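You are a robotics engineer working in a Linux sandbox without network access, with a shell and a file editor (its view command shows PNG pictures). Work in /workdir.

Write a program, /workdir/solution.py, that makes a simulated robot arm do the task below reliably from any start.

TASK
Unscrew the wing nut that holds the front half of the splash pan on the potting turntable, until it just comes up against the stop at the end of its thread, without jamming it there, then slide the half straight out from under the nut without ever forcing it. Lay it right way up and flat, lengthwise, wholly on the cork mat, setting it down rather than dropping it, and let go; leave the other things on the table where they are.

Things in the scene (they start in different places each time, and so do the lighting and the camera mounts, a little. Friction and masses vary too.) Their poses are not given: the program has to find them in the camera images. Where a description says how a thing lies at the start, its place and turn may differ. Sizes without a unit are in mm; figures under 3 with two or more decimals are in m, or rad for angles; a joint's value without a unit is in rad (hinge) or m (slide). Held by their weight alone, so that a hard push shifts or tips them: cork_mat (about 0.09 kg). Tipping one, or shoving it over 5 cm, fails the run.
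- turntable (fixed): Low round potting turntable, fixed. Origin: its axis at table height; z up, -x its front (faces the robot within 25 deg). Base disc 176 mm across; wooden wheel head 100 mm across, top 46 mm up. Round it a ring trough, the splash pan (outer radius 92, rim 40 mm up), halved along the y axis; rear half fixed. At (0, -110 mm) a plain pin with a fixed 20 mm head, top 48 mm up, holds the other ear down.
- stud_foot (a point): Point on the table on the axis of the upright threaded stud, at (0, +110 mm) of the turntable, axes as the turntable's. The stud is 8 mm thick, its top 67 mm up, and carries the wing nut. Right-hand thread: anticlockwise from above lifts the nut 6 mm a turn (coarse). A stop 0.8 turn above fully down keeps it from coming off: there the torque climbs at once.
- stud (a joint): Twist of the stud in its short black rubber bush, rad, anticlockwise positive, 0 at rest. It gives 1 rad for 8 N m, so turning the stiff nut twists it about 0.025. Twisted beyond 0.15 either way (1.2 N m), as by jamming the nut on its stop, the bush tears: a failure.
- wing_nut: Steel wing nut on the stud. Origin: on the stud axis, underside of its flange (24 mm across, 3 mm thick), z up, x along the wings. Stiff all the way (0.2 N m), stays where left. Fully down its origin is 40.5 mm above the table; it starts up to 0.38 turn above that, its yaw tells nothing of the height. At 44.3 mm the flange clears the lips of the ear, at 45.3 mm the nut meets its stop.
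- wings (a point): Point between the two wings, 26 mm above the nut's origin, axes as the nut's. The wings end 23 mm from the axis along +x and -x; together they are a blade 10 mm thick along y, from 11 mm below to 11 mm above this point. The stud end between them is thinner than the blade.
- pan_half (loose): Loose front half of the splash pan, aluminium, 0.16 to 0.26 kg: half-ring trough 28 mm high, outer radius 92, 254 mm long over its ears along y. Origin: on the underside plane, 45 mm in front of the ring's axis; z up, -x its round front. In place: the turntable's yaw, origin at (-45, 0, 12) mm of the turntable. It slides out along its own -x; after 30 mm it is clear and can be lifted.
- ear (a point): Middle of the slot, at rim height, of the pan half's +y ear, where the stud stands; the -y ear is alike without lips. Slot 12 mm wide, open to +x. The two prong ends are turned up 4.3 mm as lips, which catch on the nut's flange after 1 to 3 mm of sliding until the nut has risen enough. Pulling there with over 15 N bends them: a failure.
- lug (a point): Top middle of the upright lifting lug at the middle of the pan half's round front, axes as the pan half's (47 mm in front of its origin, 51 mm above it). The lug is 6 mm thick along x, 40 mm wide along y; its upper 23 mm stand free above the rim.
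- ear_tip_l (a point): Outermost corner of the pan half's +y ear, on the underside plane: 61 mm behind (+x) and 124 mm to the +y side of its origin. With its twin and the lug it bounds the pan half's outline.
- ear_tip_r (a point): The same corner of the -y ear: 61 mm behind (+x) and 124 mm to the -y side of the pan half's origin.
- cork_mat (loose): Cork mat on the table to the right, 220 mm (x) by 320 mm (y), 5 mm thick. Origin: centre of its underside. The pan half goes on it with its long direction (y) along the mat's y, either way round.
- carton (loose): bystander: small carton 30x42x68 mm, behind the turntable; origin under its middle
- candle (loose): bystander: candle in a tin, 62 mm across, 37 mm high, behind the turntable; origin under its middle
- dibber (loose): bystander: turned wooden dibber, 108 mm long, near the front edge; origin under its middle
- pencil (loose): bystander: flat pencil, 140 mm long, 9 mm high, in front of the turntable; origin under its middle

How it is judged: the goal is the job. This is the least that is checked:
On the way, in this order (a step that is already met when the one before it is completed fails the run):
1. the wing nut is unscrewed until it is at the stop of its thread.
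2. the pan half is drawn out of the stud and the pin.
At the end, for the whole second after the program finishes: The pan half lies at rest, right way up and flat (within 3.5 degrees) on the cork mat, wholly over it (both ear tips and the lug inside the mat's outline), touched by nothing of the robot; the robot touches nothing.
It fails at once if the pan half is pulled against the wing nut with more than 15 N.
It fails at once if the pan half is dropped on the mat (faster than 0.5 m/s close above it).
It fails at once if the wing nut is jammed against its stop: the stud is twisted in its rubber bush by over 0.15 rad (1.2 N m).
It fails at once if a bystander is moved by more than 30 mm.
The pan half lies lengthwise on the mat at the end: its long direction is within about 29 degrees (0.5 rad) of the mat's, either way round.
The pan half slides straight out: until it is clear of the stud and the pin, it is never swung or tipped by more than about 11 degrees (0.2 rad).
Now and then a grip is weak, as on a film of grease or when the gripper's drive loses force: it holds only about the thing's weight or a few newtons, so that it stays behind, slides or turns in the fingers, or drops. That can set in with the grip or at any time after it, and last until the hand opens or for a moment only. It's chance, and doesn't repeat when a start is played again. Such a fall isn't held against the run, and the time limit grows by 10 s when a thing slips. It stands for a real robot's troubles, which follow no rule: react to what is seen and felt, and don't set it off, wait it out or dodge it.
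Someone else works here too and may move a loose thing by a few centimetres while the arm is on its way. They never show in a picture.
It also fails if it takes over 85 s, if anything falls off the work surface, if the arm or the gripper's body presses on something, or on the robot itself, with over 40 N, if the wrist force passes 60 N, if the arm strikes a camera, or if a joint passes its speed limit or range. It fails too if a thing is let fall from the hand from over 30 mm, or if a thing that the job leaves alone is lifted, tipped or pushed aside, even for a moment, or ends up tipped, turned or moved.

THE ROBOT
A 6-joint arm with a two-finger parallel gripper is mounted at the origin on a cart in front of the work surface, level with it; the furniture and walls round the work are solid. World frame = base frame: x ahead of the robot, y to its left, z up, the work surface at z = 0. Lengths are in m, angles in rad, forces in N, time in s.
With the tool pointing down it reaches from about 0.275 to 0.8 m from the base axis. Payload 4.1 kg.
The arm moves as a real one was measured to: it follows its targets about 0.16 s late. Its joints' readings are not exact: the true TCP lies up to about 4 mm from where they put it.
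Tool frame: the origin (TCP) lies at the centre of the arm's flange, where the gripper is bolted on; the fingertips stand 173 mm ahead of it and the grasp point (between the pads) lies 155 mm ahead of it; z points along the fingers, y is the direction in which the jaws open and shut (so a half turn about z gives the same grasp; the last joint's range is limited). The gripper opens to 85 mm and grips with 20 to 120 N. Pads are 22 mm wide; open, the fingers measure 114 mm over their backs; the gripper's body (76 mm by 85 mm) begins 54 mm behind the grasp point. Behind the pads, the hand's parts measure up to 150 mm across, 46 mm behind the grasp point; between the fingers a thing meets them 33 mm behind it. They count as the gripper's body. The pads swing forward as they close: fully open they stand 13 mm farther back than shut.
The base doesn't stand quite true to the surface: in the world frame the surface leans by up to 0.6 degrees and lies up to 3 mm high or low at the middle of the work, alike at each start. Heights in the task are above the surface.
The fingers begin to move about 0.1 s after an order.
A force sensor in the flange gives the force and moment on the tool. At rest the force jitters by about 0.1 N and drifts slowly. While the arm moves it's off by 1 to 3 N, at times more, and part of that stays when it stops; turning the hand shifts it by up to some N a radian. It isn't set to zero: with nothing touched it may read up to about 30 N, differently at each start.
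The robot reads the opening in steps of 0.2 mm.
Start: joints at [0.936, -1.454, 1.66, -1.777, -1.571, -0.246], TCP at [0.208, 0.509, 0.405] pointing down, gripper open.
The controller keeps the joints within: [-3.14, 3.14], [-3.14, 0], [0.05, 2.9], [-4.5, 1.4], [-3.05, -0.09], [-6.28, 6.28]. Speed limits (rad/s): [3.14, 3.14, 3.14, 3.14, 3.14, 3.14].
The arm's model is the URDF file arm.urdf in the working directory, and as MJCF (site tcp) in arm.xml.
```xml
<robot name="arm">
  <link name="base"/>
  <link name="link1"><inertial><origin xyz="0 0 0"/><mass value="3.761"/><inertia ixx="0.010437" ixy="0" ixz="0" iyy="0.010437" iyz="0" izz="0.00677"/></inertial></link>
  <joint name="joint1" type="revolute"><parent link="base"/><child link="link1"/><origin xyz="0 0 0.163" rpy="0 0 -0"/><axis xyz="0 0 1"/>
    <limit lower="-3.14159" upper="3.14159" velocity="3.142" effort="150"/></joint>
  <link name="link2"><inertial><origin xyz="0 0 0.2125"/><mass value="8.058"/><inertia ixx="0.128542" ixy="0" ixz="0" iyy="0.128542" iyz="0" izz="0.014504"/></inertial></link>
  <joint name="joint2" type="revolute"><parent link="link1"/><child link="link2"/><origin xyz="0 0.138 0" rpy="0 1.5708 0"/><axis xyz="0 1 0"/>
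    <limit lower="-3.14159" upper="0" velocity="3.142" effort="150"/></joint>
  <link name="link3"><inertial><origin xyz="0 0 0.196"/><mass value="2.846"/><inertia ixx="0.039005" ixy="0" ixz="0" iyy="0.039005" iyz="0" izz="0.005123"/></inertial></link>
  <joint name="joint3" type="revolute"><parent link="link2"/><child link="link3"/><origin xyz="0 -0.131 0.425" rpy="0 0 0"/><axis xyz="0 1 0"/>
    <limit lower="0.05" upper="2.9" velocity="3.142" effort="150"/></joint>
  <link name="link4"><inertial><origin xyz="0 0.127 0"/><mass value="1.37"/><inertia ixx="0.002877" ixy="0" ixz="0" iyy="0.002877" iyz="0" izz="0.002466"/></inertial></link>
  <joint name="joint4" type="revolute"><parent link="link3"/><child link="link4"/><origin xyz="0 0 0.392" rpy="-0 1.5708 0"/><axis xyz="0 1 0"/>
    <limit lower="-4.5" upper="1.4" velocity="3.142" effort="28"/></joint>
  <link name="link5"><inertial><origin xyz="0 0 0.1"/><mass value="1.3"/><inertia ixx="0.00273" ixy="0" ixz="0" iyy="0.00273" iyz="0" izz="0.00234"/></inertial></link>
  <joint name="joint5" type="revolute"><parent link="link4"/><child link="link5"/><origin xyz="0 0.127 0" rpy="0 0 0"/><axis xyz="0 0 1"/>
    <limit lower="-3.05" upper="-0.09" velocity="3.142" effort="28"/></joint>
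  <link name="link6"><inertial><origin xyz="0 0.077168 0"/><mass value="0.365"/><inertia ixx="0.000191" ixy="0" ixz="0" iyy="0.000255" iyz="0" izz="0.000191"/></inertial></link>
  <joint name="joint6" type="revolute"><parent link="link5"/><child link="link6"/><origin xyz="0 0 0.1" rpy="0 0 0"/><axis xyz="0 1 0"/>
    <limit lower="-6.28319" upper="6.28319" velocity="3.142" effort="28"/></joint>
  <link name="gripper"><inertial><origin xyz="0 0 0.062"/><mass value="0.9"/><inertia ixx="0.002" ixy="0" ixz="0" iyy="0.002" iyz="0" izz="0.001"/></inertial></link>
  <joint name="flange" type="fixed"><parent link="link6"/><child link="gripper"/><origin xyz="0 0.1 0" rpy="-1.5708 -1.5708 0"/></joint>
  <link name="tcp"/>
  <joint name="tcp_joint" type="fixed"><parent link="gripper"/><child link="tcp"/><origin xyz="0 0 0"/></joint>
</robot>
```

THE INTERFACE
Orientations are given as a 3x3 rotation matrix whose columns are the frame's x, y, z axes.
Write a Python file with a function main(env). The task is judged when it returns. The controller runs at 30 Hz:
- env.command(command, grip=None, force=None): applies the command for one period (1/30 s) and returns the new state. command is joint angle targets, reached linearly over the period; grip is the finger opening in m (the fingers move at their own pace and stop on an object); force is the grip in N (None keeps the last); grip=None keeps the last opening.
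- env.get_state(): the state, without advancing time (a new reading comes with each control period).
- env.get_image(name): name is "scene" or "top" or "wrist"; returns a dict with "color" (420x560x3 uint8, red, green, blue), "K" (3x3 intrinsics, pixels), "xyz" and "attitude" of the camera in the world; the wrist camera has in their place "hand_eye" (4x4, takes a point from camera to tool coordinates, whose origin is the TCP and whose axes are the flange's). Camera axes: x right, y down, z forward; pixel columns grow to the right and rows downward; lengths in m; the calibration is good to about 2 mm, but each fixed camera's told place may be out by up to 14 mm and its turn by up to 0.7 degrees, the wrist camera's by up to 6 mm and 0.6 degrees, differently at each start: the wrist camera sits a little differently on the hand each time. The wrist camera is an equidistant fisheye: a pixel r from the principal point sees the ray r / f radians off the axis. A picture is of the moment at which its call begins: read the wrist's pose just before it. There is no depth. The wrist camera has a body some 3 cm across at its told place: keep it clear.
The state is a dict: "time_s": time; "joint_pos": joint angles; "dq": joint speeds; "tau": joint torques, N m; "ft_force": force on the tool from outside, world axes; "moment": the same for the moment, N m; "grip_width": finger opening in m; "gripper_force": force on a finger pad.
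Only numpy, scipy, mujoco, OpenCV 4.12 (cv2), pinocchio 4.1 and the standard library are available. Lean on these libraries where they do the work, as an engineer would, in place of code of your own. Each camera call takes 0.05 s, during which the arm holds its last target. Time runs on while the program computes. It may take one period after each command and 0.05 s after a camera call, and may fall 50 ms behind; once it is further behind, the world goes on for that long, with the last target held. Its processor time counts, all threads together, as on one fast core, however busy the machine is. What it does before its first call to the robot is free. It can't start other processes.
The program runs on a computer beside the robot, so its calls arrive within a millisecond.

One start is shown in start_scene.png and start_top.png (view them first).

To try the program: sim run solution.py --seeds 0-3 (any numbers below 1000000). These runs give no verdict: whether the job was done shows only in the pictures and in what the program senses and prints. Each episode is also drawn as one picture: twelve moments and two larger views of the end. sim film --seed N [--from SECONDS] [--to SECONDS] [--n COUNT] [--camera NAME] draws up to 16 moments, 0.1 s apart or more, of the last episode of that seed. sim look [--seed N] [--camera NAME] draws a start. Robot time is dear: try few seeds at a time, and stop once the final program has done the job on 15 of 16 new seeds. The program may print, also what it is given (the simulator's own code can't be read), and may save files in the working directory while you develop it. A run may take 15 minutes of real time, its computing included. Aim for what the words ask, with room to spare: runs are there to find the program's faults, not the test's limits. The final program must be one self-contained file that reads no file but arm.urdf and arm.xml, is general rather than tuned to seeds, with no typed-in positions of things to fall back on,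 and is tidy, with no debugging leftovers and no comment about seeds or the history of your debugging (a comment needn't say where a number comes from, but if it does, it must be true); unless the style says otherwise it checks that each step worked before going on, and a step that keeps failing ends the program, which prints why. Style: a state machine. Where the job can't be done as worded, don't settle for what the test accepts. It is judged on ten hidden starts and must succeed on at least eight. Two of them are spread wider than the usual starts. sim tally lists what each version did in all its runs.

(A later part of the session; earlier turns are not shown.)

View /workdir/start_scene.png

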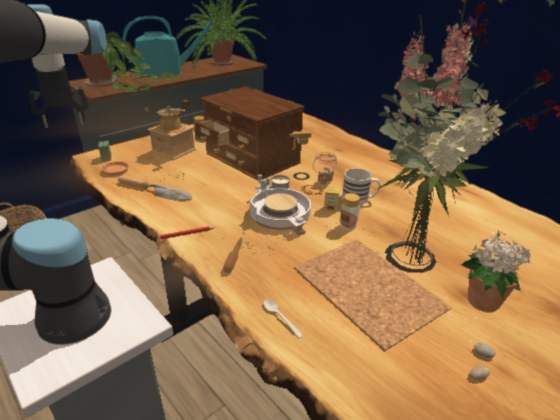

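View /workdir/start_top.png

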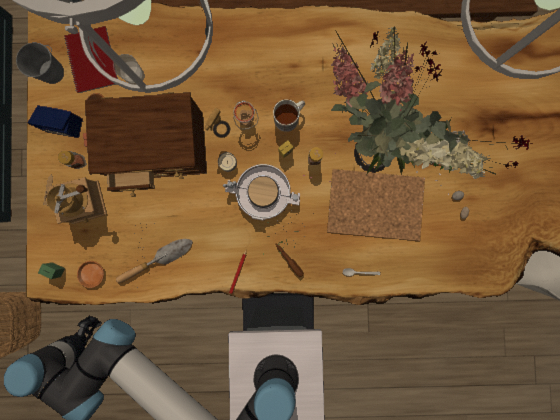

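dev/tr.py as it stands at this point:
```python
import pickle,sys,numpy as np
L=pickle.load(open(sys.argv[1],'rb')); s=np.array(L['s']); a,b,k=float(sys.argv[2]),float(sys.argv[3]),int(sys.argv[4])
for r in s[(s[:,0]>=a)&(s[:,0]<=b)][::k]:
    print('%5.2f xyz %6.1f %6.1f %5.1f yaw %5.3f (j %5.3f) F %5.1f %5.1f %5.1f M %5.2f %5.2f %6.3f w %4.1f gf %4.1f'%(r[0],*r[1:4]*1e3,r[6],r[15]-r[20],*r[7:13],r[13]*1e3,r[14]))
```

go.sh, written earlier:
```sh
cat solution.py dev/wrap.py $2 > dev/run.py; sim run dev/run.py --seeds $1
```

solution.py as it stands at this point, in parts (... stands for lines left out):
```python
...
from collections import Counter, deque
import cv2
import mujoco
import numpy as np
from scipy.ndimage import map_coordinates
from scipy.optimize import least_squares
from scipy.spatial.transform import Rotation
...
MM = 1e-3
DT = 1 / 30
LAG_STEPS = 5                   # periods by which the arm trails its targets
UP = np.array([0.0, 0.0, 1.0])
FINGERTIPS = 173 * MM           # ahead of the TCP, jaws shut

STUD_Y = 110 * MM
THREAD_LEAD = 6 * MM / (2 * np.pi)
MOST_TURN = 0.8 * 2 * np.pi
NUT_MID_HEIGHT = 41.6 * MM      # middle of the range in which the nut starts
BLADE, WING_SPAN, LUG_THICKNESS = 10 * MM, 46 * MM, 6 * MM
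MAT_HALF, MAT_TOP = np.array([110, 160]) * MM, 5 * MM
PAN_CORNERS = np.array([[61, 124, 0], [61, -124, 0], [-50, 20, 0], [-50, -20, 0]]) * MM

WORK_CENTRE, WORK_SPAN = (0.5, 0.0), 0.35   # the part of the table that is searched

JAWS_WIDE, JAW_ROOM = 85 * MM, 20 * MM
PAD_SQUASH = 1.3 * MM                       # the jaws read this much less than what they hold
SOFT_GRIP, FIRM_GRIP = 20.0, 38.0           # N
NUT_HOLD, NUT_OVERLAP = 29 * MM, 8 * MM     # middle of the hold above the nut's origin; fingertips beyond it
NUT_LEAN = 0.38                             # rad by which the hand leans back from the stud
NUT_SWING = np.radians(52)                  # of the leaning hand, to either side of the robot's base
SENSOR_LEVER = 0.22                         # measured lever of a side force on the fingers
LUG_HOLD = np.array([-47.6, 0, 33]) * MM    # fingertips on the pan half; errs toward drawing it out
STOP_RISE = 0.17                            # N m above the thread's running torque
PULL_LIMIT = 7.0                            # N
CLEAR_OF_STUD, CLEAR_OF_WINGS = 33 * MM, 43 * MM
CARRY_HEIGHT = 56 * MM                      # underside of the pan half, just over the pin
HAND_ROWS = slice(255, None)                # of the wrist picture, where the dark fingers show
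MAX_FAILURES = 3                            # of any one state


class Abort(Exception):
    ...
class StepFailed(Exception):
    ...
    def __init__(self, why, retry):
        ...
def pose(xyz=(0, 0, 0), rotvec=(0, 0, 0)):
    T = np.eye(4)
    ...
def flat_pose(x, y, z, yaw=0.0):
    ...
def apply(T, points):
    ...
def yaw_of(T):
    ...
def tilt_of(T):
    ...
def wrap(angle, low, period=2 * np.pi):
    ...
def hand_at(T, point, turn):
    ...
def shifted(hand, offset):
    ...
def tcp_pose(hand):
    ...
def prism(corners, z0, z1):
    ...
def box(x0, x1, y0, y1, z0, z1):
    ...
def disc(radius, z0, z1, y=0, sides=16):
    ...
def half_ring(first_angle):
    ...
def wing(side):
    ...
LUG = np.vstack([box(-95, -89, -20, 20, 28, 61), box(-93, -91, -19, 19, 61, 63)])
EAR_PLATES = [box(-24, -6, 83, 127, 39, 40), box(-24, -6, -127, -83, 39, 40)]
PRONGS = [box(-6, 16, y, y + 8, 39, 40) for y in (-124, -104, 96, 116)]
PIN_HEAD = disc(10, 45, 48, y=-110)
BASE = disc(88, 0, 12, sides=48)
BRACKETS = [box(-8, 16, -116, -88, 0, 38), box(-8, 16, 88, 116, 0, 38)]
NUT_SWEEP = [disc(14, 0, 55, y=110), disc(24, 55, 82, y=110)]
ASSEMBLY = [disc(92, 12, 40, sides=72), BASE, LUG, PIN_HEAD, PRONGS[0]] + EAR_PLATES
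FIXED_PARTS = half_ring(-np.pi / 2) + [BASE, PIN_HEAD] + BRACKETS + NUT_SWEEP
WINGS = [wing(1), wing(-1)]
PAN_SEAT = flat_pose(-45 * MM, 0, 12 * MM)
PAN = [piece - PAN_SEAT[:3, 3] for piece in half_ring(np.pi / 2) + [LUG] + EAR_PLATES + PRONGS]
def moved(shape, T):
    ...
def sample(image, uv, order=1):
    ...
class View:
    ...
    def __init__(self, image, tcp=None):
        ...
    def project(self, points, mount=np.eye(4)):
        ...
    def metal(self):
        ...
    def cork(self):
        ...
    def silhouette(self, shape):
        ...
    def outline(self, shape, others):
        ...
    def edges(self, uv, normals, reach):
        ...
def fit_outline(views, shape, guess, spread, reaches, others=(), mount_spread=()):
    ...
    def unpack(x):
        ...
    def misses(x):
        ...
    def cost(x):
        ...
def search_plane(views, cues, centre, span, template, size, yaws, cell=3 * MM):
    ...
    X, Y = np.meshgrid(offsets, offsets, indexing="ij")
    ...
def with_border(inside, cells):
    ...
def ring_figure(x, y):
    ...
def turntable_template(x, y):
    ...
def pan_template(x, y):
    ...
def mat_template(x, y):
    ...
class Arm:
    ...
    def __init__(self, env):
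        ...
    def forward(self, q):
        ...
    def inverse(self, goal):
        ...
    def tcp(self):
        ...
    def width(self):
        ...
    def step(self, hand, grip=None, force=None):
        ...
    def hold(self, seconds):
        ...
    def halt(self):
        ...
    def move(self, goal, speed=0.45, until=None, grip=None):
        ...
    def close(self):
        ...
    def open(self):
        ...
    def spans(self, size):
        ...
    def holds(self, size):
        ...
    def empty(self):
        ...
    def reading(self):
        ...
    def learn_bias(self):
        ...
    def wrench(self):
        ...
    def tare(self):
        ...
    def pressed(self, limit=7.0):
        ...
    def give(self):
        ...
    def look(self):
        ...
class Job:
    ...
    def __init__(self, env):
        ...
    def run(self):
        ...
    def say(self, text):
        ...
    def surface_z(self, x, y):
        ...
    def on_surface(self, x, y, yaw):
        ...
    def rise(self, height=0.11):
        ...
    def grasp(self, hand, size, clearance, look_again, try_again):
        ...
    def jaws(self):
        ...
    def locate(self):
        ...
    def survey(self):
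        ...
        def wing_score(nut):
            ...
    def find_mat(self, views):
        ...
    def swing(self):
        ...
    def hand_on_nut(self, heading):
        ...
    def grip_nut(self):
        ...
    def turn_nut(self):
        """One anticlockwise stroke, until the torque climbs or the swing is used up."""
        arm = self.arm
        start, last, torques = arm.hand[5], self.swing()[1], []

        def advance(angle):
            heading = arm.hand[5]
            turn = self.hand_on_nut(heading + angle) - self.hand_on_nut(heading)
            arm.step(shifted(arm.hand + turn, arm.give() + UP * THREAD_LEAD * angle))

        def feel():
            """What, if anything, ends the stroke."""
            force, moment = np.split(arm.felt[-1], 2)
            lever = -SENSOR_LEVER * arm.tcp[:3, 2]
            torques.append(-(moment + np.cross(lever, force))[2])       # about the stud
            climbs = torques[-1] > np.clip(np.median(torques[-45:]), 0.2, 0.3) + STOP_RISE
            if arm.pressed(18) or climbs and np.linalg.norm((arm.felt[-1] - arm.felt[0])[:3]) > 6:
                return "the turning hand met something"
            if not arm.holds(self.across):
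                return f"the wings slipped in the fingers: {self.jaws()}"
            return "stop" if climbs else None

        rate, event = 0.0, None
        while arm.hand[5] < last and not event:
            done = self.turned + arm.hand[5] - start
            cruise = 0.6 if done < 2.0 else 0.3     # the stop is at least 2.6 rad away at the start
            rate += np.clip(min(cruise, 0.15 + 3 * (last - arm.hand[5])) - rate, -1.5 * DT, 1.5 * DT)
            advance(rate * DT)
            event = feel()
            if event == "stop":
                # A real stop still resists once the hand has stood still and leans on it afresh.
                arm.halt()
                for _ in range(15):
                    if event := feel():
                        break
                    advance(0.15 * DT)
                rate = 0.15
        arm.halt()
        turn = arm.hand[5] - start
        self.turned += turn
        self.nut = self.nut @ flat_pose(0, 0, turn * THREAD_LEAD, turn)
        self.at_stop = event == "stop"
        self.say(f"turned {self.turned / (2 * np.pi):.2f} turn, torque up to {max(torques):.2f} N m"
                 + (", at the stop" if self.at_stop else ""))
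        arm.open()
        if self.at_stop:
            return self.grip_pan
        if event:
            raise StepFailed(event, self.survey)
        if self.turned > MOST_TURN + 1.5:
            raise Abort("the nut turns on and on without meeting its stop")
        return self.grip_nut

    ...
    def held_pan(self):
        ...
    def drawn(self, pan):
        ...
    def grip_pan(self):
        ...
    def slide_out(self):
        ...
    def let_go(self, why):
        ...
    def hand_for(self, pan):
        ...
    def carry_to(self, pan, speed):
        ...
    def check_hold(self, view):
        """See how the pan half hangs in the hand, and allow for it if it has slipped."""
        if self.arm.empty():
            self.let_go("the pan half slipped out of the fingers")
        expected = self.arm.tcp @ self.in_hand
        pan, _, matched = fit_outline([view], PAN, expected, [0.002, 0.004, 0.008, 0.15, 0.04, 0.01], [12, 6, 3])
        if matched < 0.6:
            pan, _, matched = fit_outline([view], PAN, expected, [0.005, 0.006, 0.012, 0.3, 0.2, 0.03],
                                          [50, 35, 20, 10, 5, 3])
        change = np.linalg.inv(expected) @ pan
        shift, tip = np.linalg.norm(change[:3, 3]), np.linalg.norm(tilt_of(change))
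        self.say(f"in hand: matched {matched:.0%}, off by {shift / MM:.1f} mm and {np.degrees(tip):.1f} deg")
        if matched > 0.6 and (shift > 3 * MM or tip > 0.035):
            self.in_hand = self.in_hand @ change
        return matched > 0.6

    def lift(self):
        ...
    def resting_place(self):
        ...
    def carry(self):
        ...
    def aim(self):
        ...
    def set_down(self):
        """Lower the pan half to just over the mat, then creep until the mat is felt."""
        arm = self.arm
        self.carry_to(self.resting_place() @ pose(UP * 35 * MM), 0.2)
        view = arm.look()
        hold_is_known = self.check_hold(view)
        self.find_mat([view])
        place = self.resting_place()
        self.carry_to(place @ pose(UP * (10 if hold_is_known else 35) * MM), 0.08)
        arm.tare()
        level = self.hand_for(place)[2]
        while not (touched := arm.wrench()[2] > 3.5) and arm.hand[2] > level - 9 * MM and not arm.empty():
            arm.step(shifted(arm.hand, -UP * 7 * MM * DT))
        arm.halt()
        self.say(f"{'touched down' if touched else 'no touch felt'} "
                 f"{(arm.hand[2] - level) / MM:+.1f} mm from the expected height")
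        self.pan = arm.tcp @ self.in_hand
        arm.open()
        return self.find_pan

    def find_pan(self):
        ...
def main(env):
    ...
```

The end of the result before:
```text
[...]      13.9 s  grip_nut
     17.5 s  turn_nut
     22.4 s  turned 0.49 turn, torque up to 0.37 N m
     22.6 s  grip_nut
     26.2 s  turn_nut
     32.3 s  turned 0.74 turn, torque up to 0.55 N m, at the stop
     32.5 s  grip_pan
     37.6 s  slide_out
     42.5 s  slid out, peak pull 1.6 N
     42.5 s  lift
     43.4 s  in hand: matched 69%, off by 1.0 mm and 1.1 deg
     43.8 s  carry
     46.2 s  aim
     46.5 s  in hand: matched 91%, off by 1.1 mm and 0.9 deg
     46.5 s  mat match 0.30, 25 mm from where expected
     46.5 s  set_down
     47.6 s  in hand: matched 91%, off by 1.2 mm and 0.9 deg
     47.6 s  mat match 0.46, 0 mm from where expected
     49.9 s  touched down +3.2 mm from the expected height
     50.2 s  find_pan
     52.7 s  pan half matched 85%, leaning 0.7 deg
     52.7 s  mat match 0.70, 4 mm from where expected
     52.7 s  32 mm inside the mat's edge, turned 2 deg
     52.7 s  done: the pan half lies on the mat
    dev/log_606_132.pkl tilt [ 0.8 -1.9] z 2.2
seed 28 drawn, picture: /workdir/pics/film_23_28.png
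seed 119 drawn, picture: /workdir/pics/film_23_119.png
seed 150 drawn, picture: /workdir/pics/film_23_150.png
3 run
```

```bash
cd /workdir; cat > dev/tq.py <<'E'
import pickle,sys,numpy as np,cv2; sys.path.insert(0,'.')
from solution import *
ims=[]
for f in sys.argv[1:]:
    s=np.array(pickle.load(open(f,'rb'))['s']); s=s[(s[:,0]>8)&(s[:,0]<42)]
    ax=np.array([tcp_pose(r[1:7])[:3,2] for r in s]); t=-(s[:,10:13]+np.cross(-.22*ax,s[:,7:10]))[:,2]
    o=np.full((300,1700,3),255,'u1'); X=(s[:,0]-8)*50
    for v in (0,.2,.4,.6): cv2.line(o,(0,int(240-v*300)),(1700,int(240-v*300)),(200,200,200))
    for y,c in [(240-t*300,(0,0,255)),(240-np.linalg.norm(s[:,7:10],axis=1)*15,(255,0,0)),(240-s[:,13]*3000,(0,160,0))]: cv2.polylines(o,[np.c_[X,y].astype('i4')],False,c)
    ims.append(o)
cv2.imwrite('dev/m.png',np.vstack(ims))
E
python3 dev/tq.py dev/log_569_231.pkl dev/log_634_109.pkl dev/log_606_132.pkl; python3 dev/tr.py dev/log_606_132.pkl 31.3 32.5 1
```

View /workdir/dev/m.png

View /workdir/pics/film_23_119.png

```text
31.30 xyz  639.3  240.1  70.8 yaw 4.308 (j 4.232) F  -2.4   1.7   1.9 M -0.23 -0.11 -0.167 w 44.8 gf 44.4
31.33 xyz  639.3  240.1  70.8 yaw 4.318 (j 4.242) F  -1.8   1.2   1.8 M -0.22 -0.09 -0.181 w 44.8 gf 44.4
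31.37 xyz  639.3  240.1  70.8 yaw 4.328 (j 4.253) F  -1.8   1.5   1.1 M -0.25 -0.09 -0.172 w 44.8 gf 44.4
31.40 xyz  639.2  240.1  70.8 yaw 4.338 (j 4.263) F  -1.4   1.5   2.0 M -0.25 -0.08 -0.168 w 44.8 gf 44.4
31.43 xyz  639.2  240.1  70.9 yaw 4.348 (j 4.274) F  -1.5   1.8   1.7 M -0.26 -0.09 -0.160 w 44.8 gf 44.4
31.47 xyz  639.2  240.1  70.9 yaw 4.358 (j 4.284) F  -2.3   2.0   1.7 M -0.26 -0.09 -0.167 w 44.8 gf 44.4
31.50 xyz  639.1  240.1  70.9 yaw 4.368 (j 4.295) F  -2.4   0.9   2.3 M -0.24 -0.11 -0.181 w 44.8 gf 44.4
31.53 xyz  639.1  240.2  70.9 yaw 4.377 (j 4.305) F  -1.8   0.9   2.5 M -0.25 -0.10 -0.180 w 44.8 gf 44.4
31.57 xyz  639.1  240.2  70.9 yaw 4.385 (j 4.316) F  -2.1   1.3   1.8 M -0.25 -0.09 -0.169 w 44.8 gf 44.4
31.60 xyz  639.1  240.2  70.9 yaw 4.392 (j 4.326) F  -1.7   1.2   2.4 M -0.26 -0.08 -0.176 w 44.8 gf 44.3
31.63 xyz  639.1  240.2  70.9 yaw 4.398 (j 4.335) F  -1.7   1.5   1.3 M -0.26 -0.09 -0.222 w 44.8 gf 44.3
31.67 xyz  639.0  240.2  70.9 yaw 4.404 (j 4.344) F  -1.6   1.0   1.4 M -0.25 -0.09 -0.282 w 44.8 gf 44.3
31.70 xyz  639.1  240.2  70.9 yaw 4.377 (j 4.353) F  -2.3   1.3   1.6 M -0.25 -0.11 -0.333 w 44.8 gf 44.2
31.73 xyz  639.1  240.2  70.9 yaw 4.377 (j 4.358) F  -1.9   1.6   1.6 M -0.24 -0.09 -0.375 w 44.8 gf 44.2
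31.77 xyz  639.1  240.2  70.9 yaw 4.377 (j 4.359) F  -1.8   1.4   1.2 M -0.18  0.03 -0.359 w 44.8 gf 44.2
31.80 xyz  639.1  240.2  70.9 yaw 4.377 (j 4.358) F  -2.3   1.3   1.4 M -0.16  0.04 -0.346 w 44.8 gf 44.2
31.83 xyz  639.1  240.2  70.9 yaw 4.377 (j 4.356) F  -1.6   1.4   1.7 M -0.21 -0.09 -0.399 w 44.8 gf 44.2
31.87 xyz  639.1  240.2  70.9 yaw 4.377 (j 4.355) F  -1.3   1.5   1.6 M -0.24 -0.16 -0.398 w 44.8 gf 44.2
31.90 xyz  639.1  240.2  70.9 yaw 4.377 (j 4.354) F  -1.2   1.6   1.3 M -0.24 -0.19 -0.405 w 44.8 gf 44.2
31.93 xyz  639.1  240.2  70.9 yaw 4.377 (j 4.353) F  -1.2   1.4   1.4 M -0.22 -0.18 -0.394 w 44.8 gf 44.2
31.97 xyz  639.1  240.2  70.9 yaw 4.377 (j 4.353) F  -1.2   1.6   1.5 M -0.21 -0.20 -0.395 w 44.8 gf 44.2
32.00 xyz  639.1  240.2  70.9 yaw 4.377 (j 4.352) F  -1.1   1.7   1.4 M -0.21 -0.20 -0.393 w 44.8 gf 44.2
32.03 xyz  639.1  240.2  70.9 yaw 4.377 (j 4.352) F  -1.1   1.7   1.5 M -0.20 -0.20 -0.387 w 44.8 gf 44.2
32.07 xyz  639.1  240.2  70.9 yaw 4.377 (j 4.352) F  -1.3   1.8   1.6 M -0.20 -0.20 -0.394 w 44.8 gf 44.2
32.10 xyz  639.1  240.2  70.9 yaw 4.377 (j 4.352) F  -1.4   1.9   1.4 M -0.18 -0.19 -0.383 w 44.8 gf 44.2
32.13 xyz  639.1  240.2  70.9 yaw 4.377 (j 4.352) F  -1.4   1.5   1.5 M -0.17 -0.19 -0.381 w 44.8 gf 44.2
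32.17 xyz  639.1  240.2  70.9 yaw 4.377 (j 4.352) F  -1.6   1.6   1.8 M -0.15 -0.18 -0.376 w 44.8 gf 44.2
32.20 xyz  639.1  240.2  70.9 yaw 4.377 (j 4.351) F  -1.6   1.8   1.5 M -0.14 -0.19 -0.367 w 44.8 gf 44.2
32.23 xyz  639.1  240.2  70.9 yaw 4.377 (j 4.351) F  -1.4   1.9   1.4 M -0.15 -0.18 -0.377 w 44.8 gf 44.2
32.27 xyz  639.1  240.2  70.9 yaw 4.377 (j 4.351) F  -1.4   1.7   1.5 M -0.15 -0.18 -0.382 w 44.8 gf 44.2
32.30 xyz  639.1  240.2  70.9 yaw 4.377 (j 4.351) F  -1.3   1.7   1.6 M -0.15 -0.19 -0.365 w 44.8 gf 44.2
32.33 xyz  639.1  240.2  70.9 yaw 4.377 (j 4.351) F  -1.4   1.9   1.6 M -0.16 -0.18 -0.370 w 44.8 gf 44.2
32.37 xyz  639.1  240.2  70.9 yaw 4.377 (j 4.351) F  -1.4   1.8   1.5 M -0.15 -0.19 -0.373 w 44.8 gf 44.2
32.40 xyz  639.1  240.2  70.9 yaw 4.377 (j 4.352) F  -1.4   1.8   1.3 M -0.15 -0.18 -0.370 w 48.2 gf  0.0
32.43 xyz  639.1  240.2  70.9 yaw 4.377 (j 4.352) F  -0.2  -0.2   0.1 M -0.77 -0.38 -0.108 w 53.1 gf  0.0
32.47 xyz  639.1  240.2  70.9 yaw 4.377 (j 4.352) F   0.1  -0.0   0.5 M -0.73 -0.37 -0.115 w 57.8 gf  0.0
32.50 xyz  639.1  240.2  70.9 yaw 4.377 (j 4.352) F   0.0   0.2   0.5 M -0.72 -0.39 -0.111 w 62.7 gf  0.0
```

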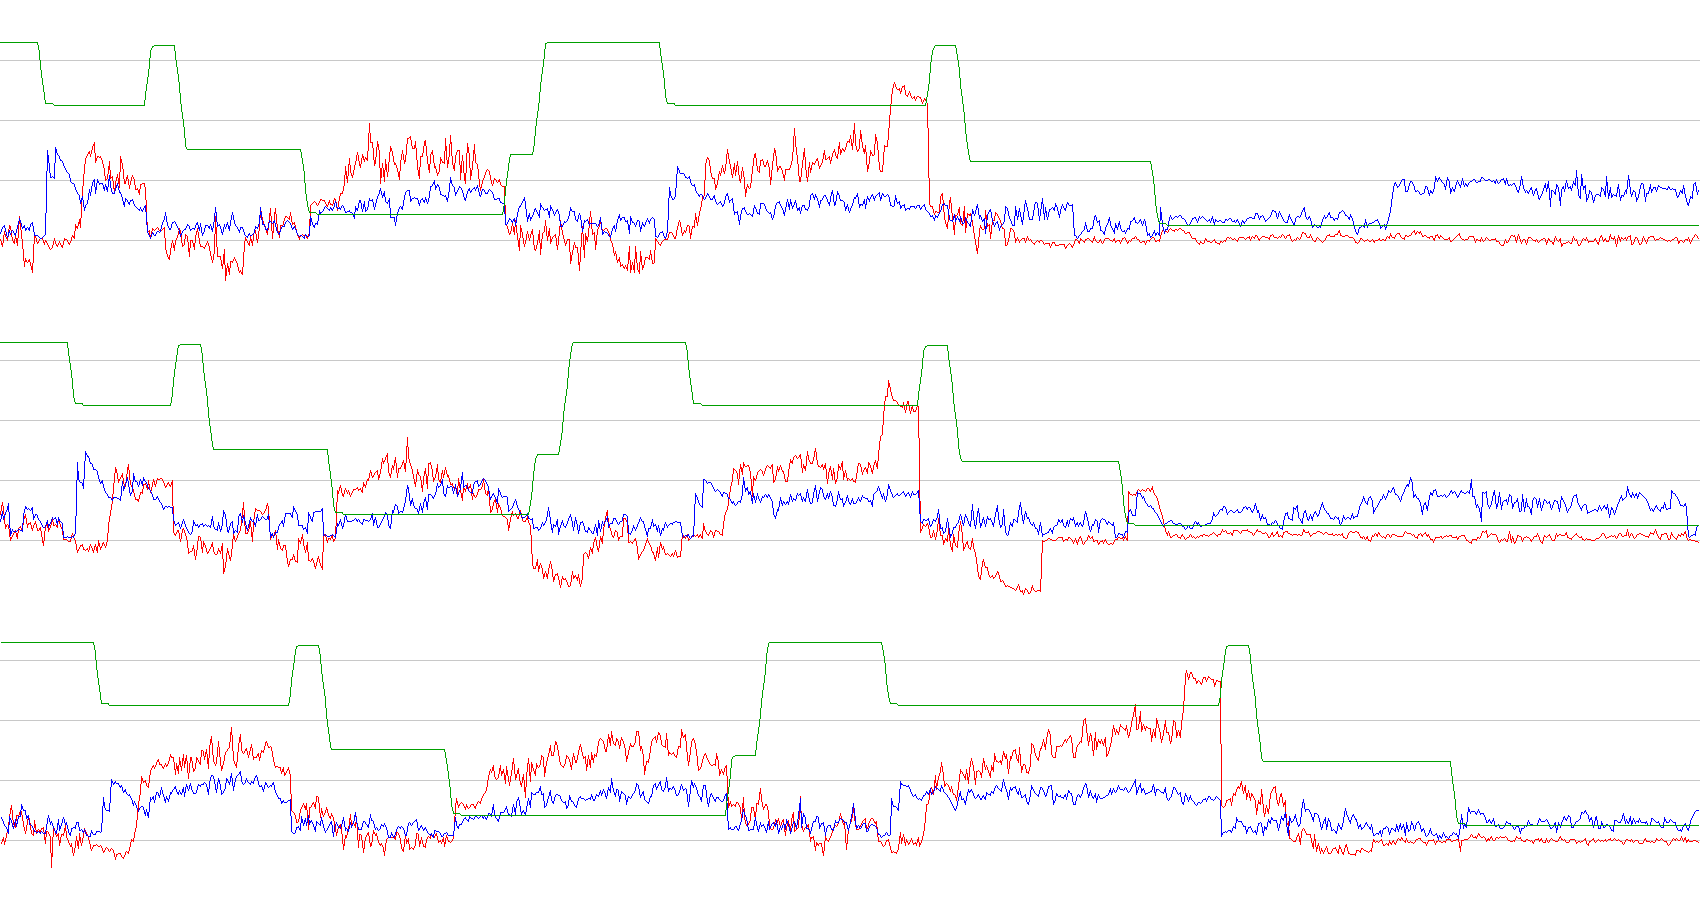

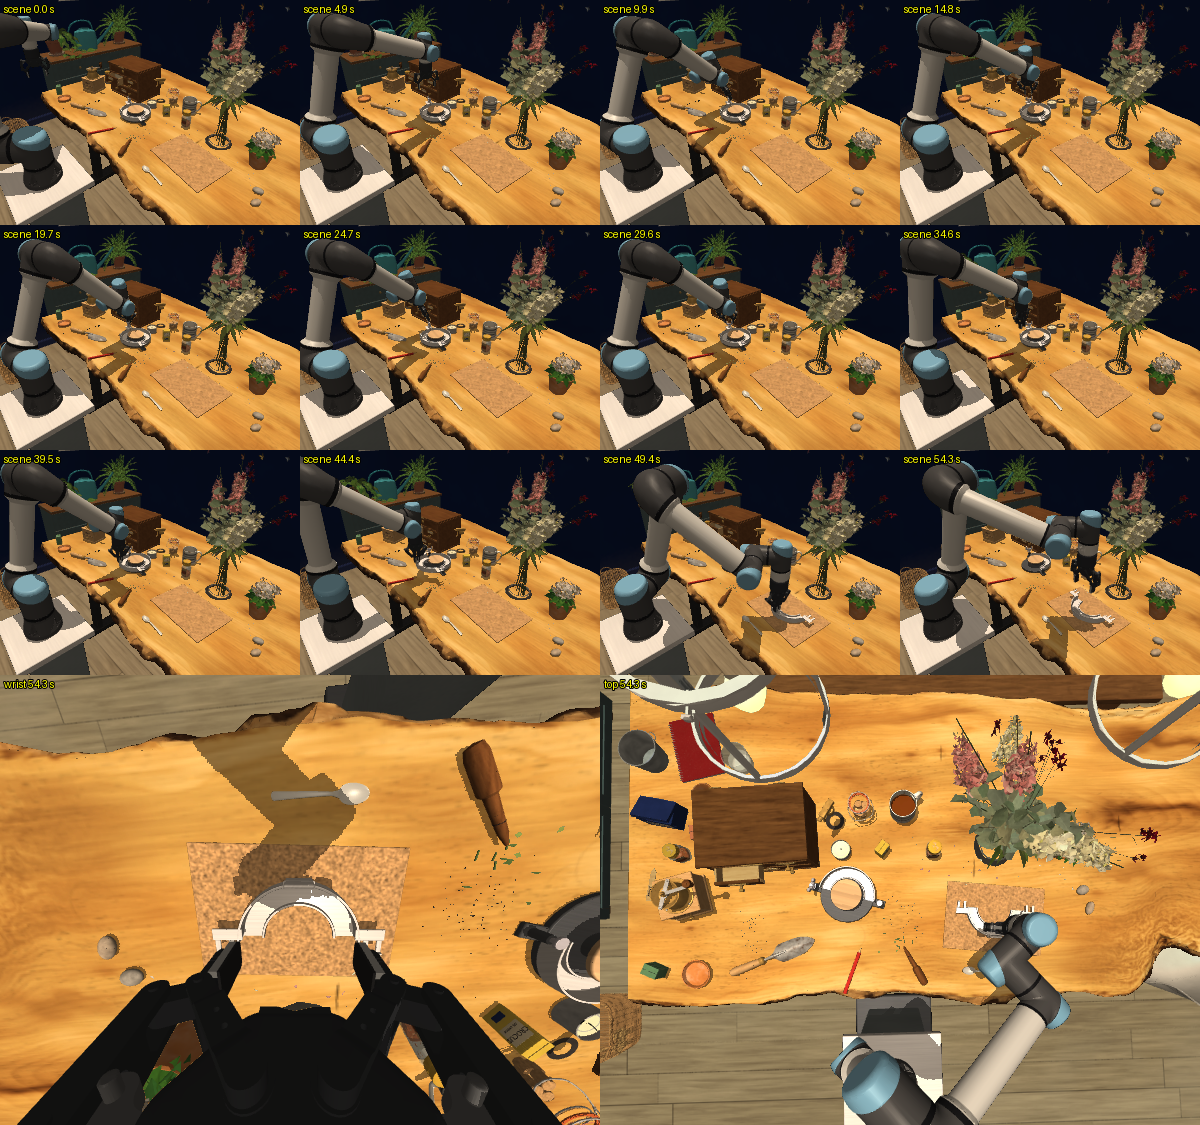

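```bash
cd /workdir; cat > dev/tq.py <<'E'
import pickle,sys,numpy as np,cv2; sys.path.insert(0,'.')
from solution import *
ims=[]
for f in sys.argv[1:]:
    s=np.array(pickle.load(open(f,'rb'))['s']); s=s[(s[:,0]>8)&(s[:,0]<42)]
    ax=np.array([tcp_pose(r[1:7])[:3,2] for r in s]); t=-(s[:,10:13]+np.cross(-.165*ax,s[:,7:10]))[:,2]
    o=np.full((360,1700,3),255,'u1'); X=(s[:,0]-8)*50
    for v in (0,.2,.4,.6): cv2.line(o,(0,int(280-v*350)),(1700,int(280-v*350)),(200,200,200))
    for y,c in [(t,(150,150,255)),(-s[:,12],(255,0,0)),((s[:,10:13]*ax).sum(1)/-ax[:,2],(0,0,0)),(s[:,13]*10,(0,200,0))]: cv2.polylines(o,[np.c_[X,280-y*350].astype('i4')],False,c)
    ims.append(o)
cv2.imwrite('dev/m.png',np.vstack(ims))
E
python3 dev/tq.py dev/log_569_231.pkl dev/log_634_109.pkl dev/log_606_132.pkl
```

View /workdir/dev/m.png

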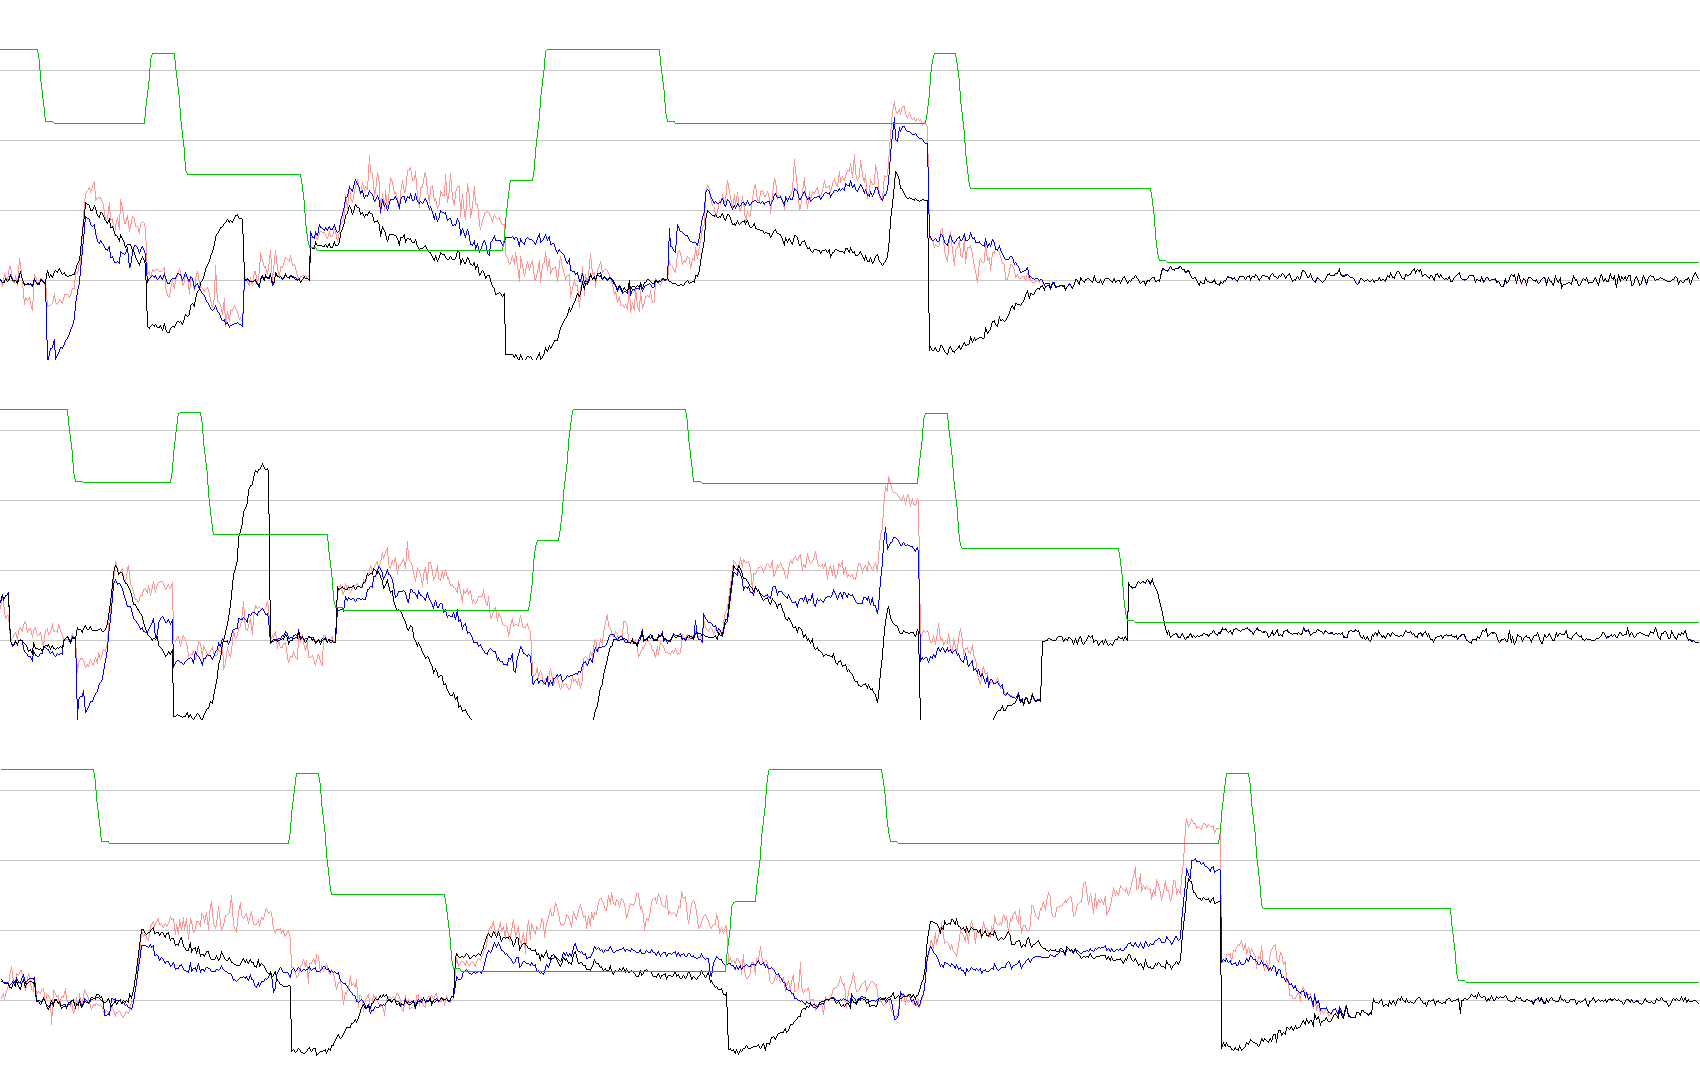

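```bash
cd /workdir; python3 - <<'E'
s=open('solution.py').read()
def rep(a,b):
    global s
    assert s.count(a)==1,a
    s=s.replace(a,b)
def between(a,b,new):
    global s
    i=s.index(a); j=s.index(b,i); s=s[:i]+new+s[j:]
between("SENSOR_LEVER =","LUG_HOLD =","")
rep("STOP_RISE = 0.17                            # N m above the thread's running torque\n",
"STOP_HINT, STOP_PROOF = 0.15, 0.27          # N m of sudden rise above the thread's running torque\n")
rep("MOST_TURN = 0.8 * 2 * np.pi\n","MOST_TURN = 0.8 * 2 * np.pi\nTHREAD_TORQUE = 0.2             # N m\n")
between("        def feel():","        turn = arm.hand[5] - start",'''        def feel(running, rise):
            """What, if anything, ends the stroke. Side forces on the fingers have no moment about their axis."""
            torques.append(arm.felt[-1][3:] @ arm.tcp[:3, 2] / np.cos(NUT_LEAN))
            climbs = torques[-1] > running + rise
            if arm.pressed(18) or climbs and np.linalg.norm((arm.felt[-1] - arm.felt[0])[:3]) > 6:
                return "the turning hand met something"
            if not arm.holds(self.across):
                return f"the wings slipped in the fingers: {self.jaws()}"
            return "stop" if climbs else None

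        rate, event = 0.0, None
        while arm.hand[5] < last and not event:
            done = self.turned + arm.hand[5] - start
            cruise = 0.6 if done < 2.0 else 0.3     # the stop is at least 2.6 rad away at the start
            rate += np.clip(min(cruise, 0.15 + 3 * (last - arm.hand[5])) - rate, -1.5 * DT, 1.5 * DT)
            advance(rate * DT)
            # The sensor drifts as the hand swings, so the running torque is a recent one.
            running = np.median(torques[-14:-3]) if len(torques) > 24 else THREAD_TORQUE
            event = feel(running, STOP_HINT)
            if event == "stop":
                # A real stop goes on climbing when the hand has stood still and creeps on.
                arm.halt()
                rate = 0.12
                for _ in range(24):
                    advance(rate * DT)
                    if event := feel(running, STOP_PROOF):
                        break
        arm.halt()
''')
rep('''        self.say(f"turned {self.turned / (2 * np.pi):.2f} turn, torque up to {max(torques):.2f} N m"
                 + (", at the stop" if self.at_stop else ""))''','''        self.say(f"turned {self.turned / (2 * np.pi):.2f} turn"
                 + (f", at the stop: the torque rose by {torques[-1] - running:.2f} N m" if self.at_stop else ""))''')
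rep('''        expected = self.arm.tcp @ self.in_hand
        pan, _, matched = fit_outline([view], PAN, expected, [0.002, 0.004, 0.008, 0.15, 0.04, 0.01], [12, 6, 3])
''','''        expected, fixed = self.arm.tcp @ self.in_hand, moved(FIXED_PARTS, self.table)
        pan, _, matched = fit_outline([view], PAN, expected, [0.002, 0.004, 0.008, 0.15, 0.04, 0.01],
                                      [12, 6, 3], fixed)
''')
rep("[50, 35, 20, 10, 5, 3])","[50, 35, 20, 10, 5, 3], fixed)")
rep("(10 if hold_is_known else 35)","(12 if hold_is_known else 35)")
open('solution.py','w').write(s)
E
cat > dev/hook1.py <<'E'
def HOOK(job):
    # development only: the jaws let go for a moment as the first lift begins
    lift=job.lift; n=[0]
    def lift2():
        n[0]+=1
        if n[0]==1:
            for _ in range(12): job.arm.step(job.arm.hand,0.03)
            job.arm.move(shifted(job.arm.hand,UP*.04))
            for _ in range(12): job.arm.step(job.arm.hand,0.0)
        return lift()
    job.lift=lift2
E
cat > dev/hook2.py <<'E'
def HOOK(job):
    # development only: the pan half is let go askew, 20 mm up, half on the mat
    aim=job.aim; n=[0]
    def aim2():
        n[0]+=1
        if n[0]==1:
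            job.carry_to(job.resting_place()@flat_pose(0.03,.09,.02,.6),.2)
            for _ in range(12): job.arm.step(job.arm.hand,0.03)
            job.arm.move(shifted(job.arm.hand,[0,-.03,.05])-np.r_[0,0,0,0,0,.4])
            for _ in range(12): job.arm.step(job.arm.hand,0.0)
        return aim()
    job.aim=aim2
E
bash dev/go.sh 9 dev/hook1.py; bash dev/go.sh 39 dev/hook2.py
```

```text
seed 9: ran (68.39 s, 0.76 s of it while the program computed)
  peaks (forces smoothed over 0.04 s; joint_speed as a share of its limit): {'wrist_N': 7.65, 'joint_speed': 0.76}; upsets: ['cork_mat was moved 22 mm at 59.5 s']
  printed:
      0.0 s  locate
      0.0 s  match: turntable 0.69, mat 0.76
      0.0 s  survey
      6.0 s  outline matched: turntable 96%, wings 94%
      6.0 s  grip_nut
     10.3 s  turn_nut
     12.3 s  turned 0.12 turn
     12.5 s  grip_nut
     16.1 s  turn_nut
     19.8 s  turned 0.37 turn
     20.0 s  grip_nut
     23.6 s  turn_nut
     29.4 s  turned 0.62 turn
     29.6 s  grip_nut
     33.2 s  turn_nut
     38.2 s  turned 0.81 turn, at the stop: the torque rose by 0.28 N m
     38.5 s  grip_pan
     42.9 s  slide_out
     47.8 s  slid out, peak pull 2.3 N
     47.8 s  lift2
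     49.6 s  lift2 failed: the pan half slipped out of the fingers
     49.6 s  find_pan
     52.1 s  pan half matched 96%, leaning 4.2 deg
     52.1 s  grip_pan
     56.3 s  lift2
     57.4 s  in hand: matched 97%, off by 1.4 mm and 0.9 deg
     57.8 s  carry
     60.0 s  aim
     60.3 s  in hand: matched 90%, off by 0.9 mm and 0.8 deg
     60.3 s  mat match 0.28, 20 mm from where expected
     60.3 s  set_down
     61.4 s  in hand: matched 91%, off by 0.9 mm and 1.0 deg
     61.4 s  mat match 0.42, 3 mm from where expected
     64.0 s  touched down +2.7 mm from the expected height
     64.3 s  find_pan
     66.8 s  pan half matched 84%, leaning 0.6 deg
     66.8 s  mat match 0.65, 3 mm from where expected
     66.8 s  35 mm inside the mat's edge, turned 2 deg
     66.8 s  done: the pan half lies on the mat
    dev/log_547_90.pkl tilt [-0.3  1.8] z 2.2
seed 9 drawn, picture: /workdir/pics/film_24_9.png
1 run
seed 39: ran (53.11 s, 0.38 s of it while the program computed)
  peaks (forces smoothed over 0.04 s; joint_speed as a share of its limit): {'wrist_N': 55.28, 'joint_speed': 0.75}
  printed:
      0.0 s  locate
      0.0 s  match: turntable 0.72, mat 0.78
      0.0 s  survey
      6.0 s  outline matched: turntable 98%, wings 92%
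      6.0 s  grip_nut
      9.8 s  turn_nut
     11.3 s  turned 0.08 turn
     11.5 s  grip_nut
     15.1 s  turn_nut
     18.5 s  turned 0.33 turn
     18.7 s  grip_nut
     22.3 s  turn_nut
     28.1 s  turned 0.58 turn
     28.3 s  grip_nut
     31.9 s  turn_nut
     36.2 s  turned 0.73 turn, at the stop: the torque rose by 0.27 N m
     36.4 s  grip_pan
     41.0 s  slide_out
     45.9 s  slid out, peak pull 1.6 N
     45.9 s  lift
     46.8 s  in hand: matched 97%, off by 0.9 mm and 0.9 deg
     47.2 s  carry
     49.7 s  aim2
     50.5 s  aim2 failed: the pan half ran into something
     50.5 s  lift
     50.8 s  lift failed: the pan half ran into something
     50.8 s  lift
     51.1 s  lift failed: the pan half ran into something
     51.1 s  lift
     51.5 s  lift failed: the pan half ran into something
     51.5 s  lift
     51.8 s  lift failed: the pan half ran into something
    stopped: lift keeps failing: the pan half ran into something
    dev/log_549_151.pkl tilt [ 0.7 -0.5] z 1.1
seed 39 drawn, picture: /workdir/pics/film_25_39.png
1 run
```

View /workdir/pics/film_25_39.png

```bash
cd /workdir; python3 dev/tr.py dev/log_549_151.pkl 50.0 50.9 1
```

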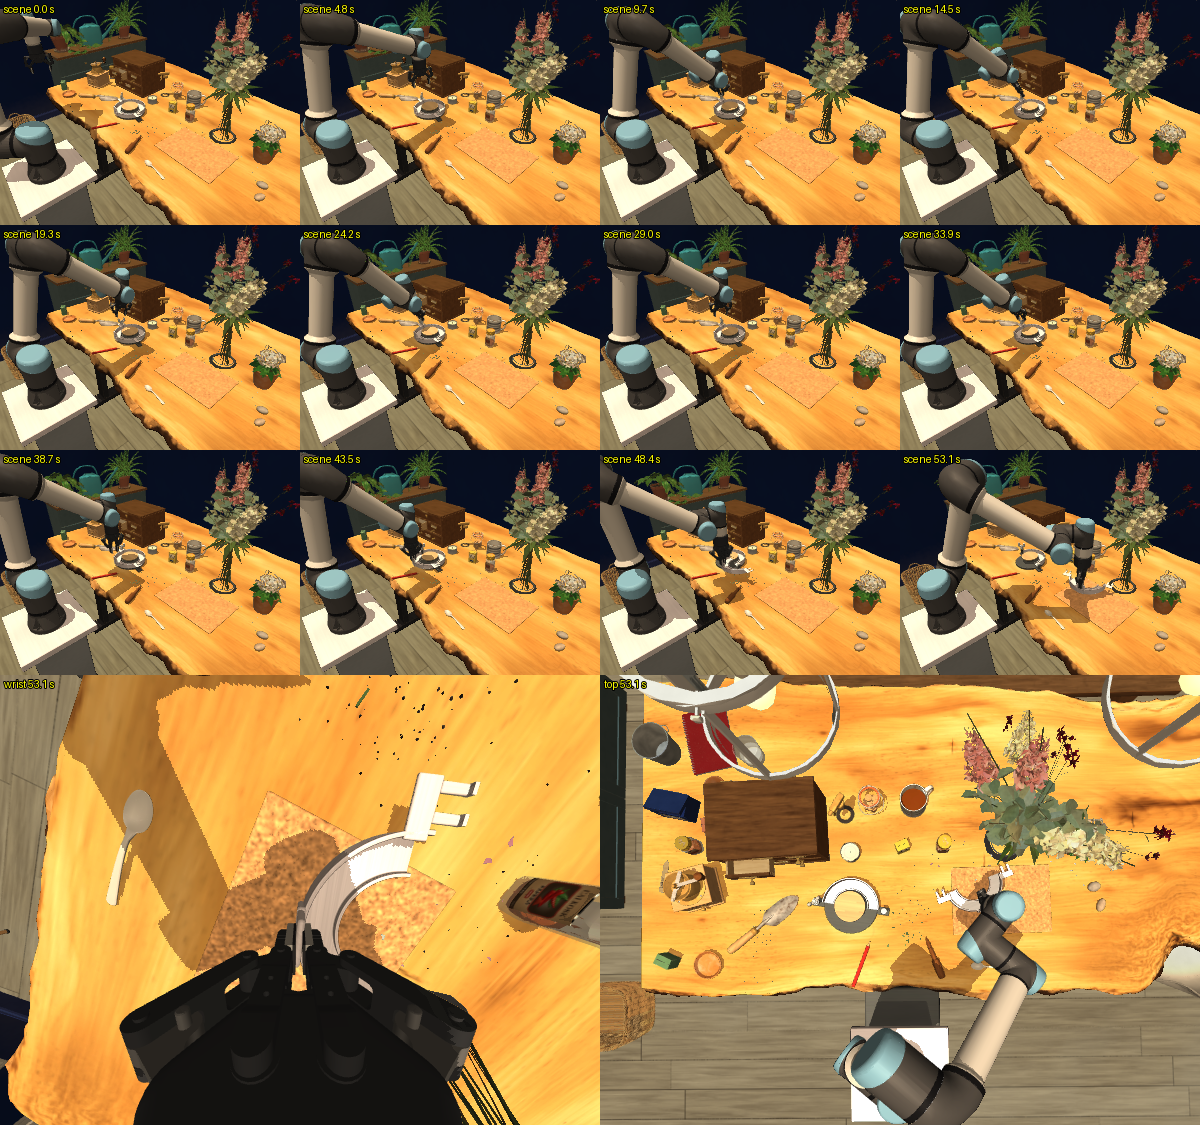

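```text
50.01 xyz  535.3 -276.9  65.5 yaw 2.041 (j 1.763) F   0.1  -0.0  -3.2 M -0.06  0.17 -0.017 w  4.9 gf 42.1
50.04 xyz  538.8 -277.5  62.7 yaw 2.095 (j 1.822) F  -0.9  -0.3  -3.4 M -0.07  0.12  0.010 w  4.9 gf 42.1
50.08 xyz  541.4 -278.0  60.6 yaw 2.136 (j 1.882) F  -0.6  -0.3  -2.8 M -0.05  0.10  0.008 w  4.9 gf 42.1
50.11 xyz  543.0 -278.3  59.3 yaw 2.162 (j 1.941) F  -1.4   0.2  -3.2 M -0.06  0.05  0.022 w  4.9 gf 42.0
50.14 xyz  543.6 -278.4  58.8 yaw 2.171 (j 1.995) F  -0.2  -0.3  -3.5 M -0.06  0.01  0.022 w  4.9 gf 55.5
50.17 xyz  539.4 -277.7  62.2 yaw 2.106 (j 2.041) F -29.7   9.9   1.8 M  2.19  8.04 -0.931 w  4.9 gf 81.5
50.21 xyz  535.3 -276.9  65.5 yaw 2.041 (j 2.074) F -50.4  16.2   4.0 M  3.85 13.15 -1.509 w  5.1 gf 101.0
50.24 xyz  535.3 -276.9  65.5 yaw 2.041 (j 2.085) F -58.8  18.7   4.1 M  4.21 15.07 -1.924 w  5.1 gf 107.4
50.27 xyz  535.3 -276.9  65.5 yaw 2.041 (j 2.080) F -55.0  15.3   3.6 M  3.41 13.99 -2.056 w  5.1 gf 104.0
50.31 xyz  535.3 -276.9  65.5 yaw 2.041 (j 2.071) F -48.5  12.4   3.9 M  2.59 12.23 -1.967 w  5.1 gf 98.4
50.34 xyz  535.3 -276.9  65.5 yaw 2.041 (j 2.063) F -42.4   9.8   4.2 M  2.07 10.89 -1.863 w  5.1 gf 93.5
50.38 xyz  535.3 -276.9  65.5 yaw 2.041 (j 2.056) F -38.1   8.6   3.2 M  1.65  9.77 -1.766 w  5.1 gf 89.7
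50.41 xyz  535.3 -276.9  65.5 yaw 2.041 (j 2.051) F -34.5   6.9   2.8 M  1.37  8.99 -1.688 w  5.1 gf 87.0
50.44 xyz  535.3 -276.9  65.5 yaw 2.041 (j 2.047) F -32.8   5.7   2.5 M  1.20  8.46 -1.621 w  4.9 gf 85.2
50.48 xyz  535.3 -276.9  65.5 yaw 2.041 (j 2.044) F -30.8   5.7   2.1 M  1.08  8.09 -1.591 w  4.9 gf 83.9
50.51 xyz  535.3 -276.9  65.8 yaw 2.041 (j 2.043) F -30.2   5.2   1.6 M  0.99  7.83 -1.555 w  4.9 gf 83.1
50.54 xyz  535.3 -276.9  65.5 yaw 2.041 (j 2.041) F -29.5   5.1   1.4 M  0.95  7.66 -1.540 w  4.9 gf 82.6
50.58 xyz  535.3 -276.9  65.5 yaw 2.041 (j 2.041) F -29.0   4.7   1.6 M  0.91  7.56 -1.520 w  4.9 gf 82.2
50.61 xyz  535.3 -276.9  65.5 yaw 2.041 (j 2.040) F -28.8   4.7   1.1 M  0.92  7.53 -1.518 w  4.9 gf 82.0
50.64 xyz  535.3 -276.9  65.5 yaw 2.041 (j 2.040) F -29.0   4.5   1.6 M  0.92  7.51 -1.506 w  4.9 gf 81.8
50.67 xyz  535.3 -276.9  65.5 yaw 2.041 (j 2.039) F -29.1   4.2   1.4 M  0.91  7.49 -1.509 w  4.9 gf 81.7
50.71 xyz  535.3 -276.9  65.5 yaw 2.041 (j 2.039) F -29.1   4.3   1.3 M  0.92  7.48 -1.487 w  4.9 gf 81.6
50.74 xyz  535.3 -276.9  65.5 yaw 2.041 (j 2.039) F -28.9   4.5   1.5 M  0.91  7.47 -1.494 w  4.9 gf 81.6
50.77 xyz  535.3 -276.9  65.5 yaw 2.041 (j 2.039) F -29.0   4.5   1.4 M  0.91  7.47 -1.496 w  4.9 gf 81.6
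50.81 xyz  535.3 -276.9  65.5 yaw 2.041 (j 2.039) F -28.7   4.4   1.6 M  0.92  7.46 -1.491 w  4.9 gf 81.6
50.84 xyz  535.3 -276.9  65.8 yaw 2.041 (j 2.039) F -28.8   4.4   1.5 M  0.92  7.46 -1.494 w  4.9 gf 81.5
50.88 xyz  535.3 -276.9  65.5 yaw 2.041 (j 2.039) F -28.7   4.5   1.4 M  0.92  7.46 -1.490 w  4.9 gf 81.5
```

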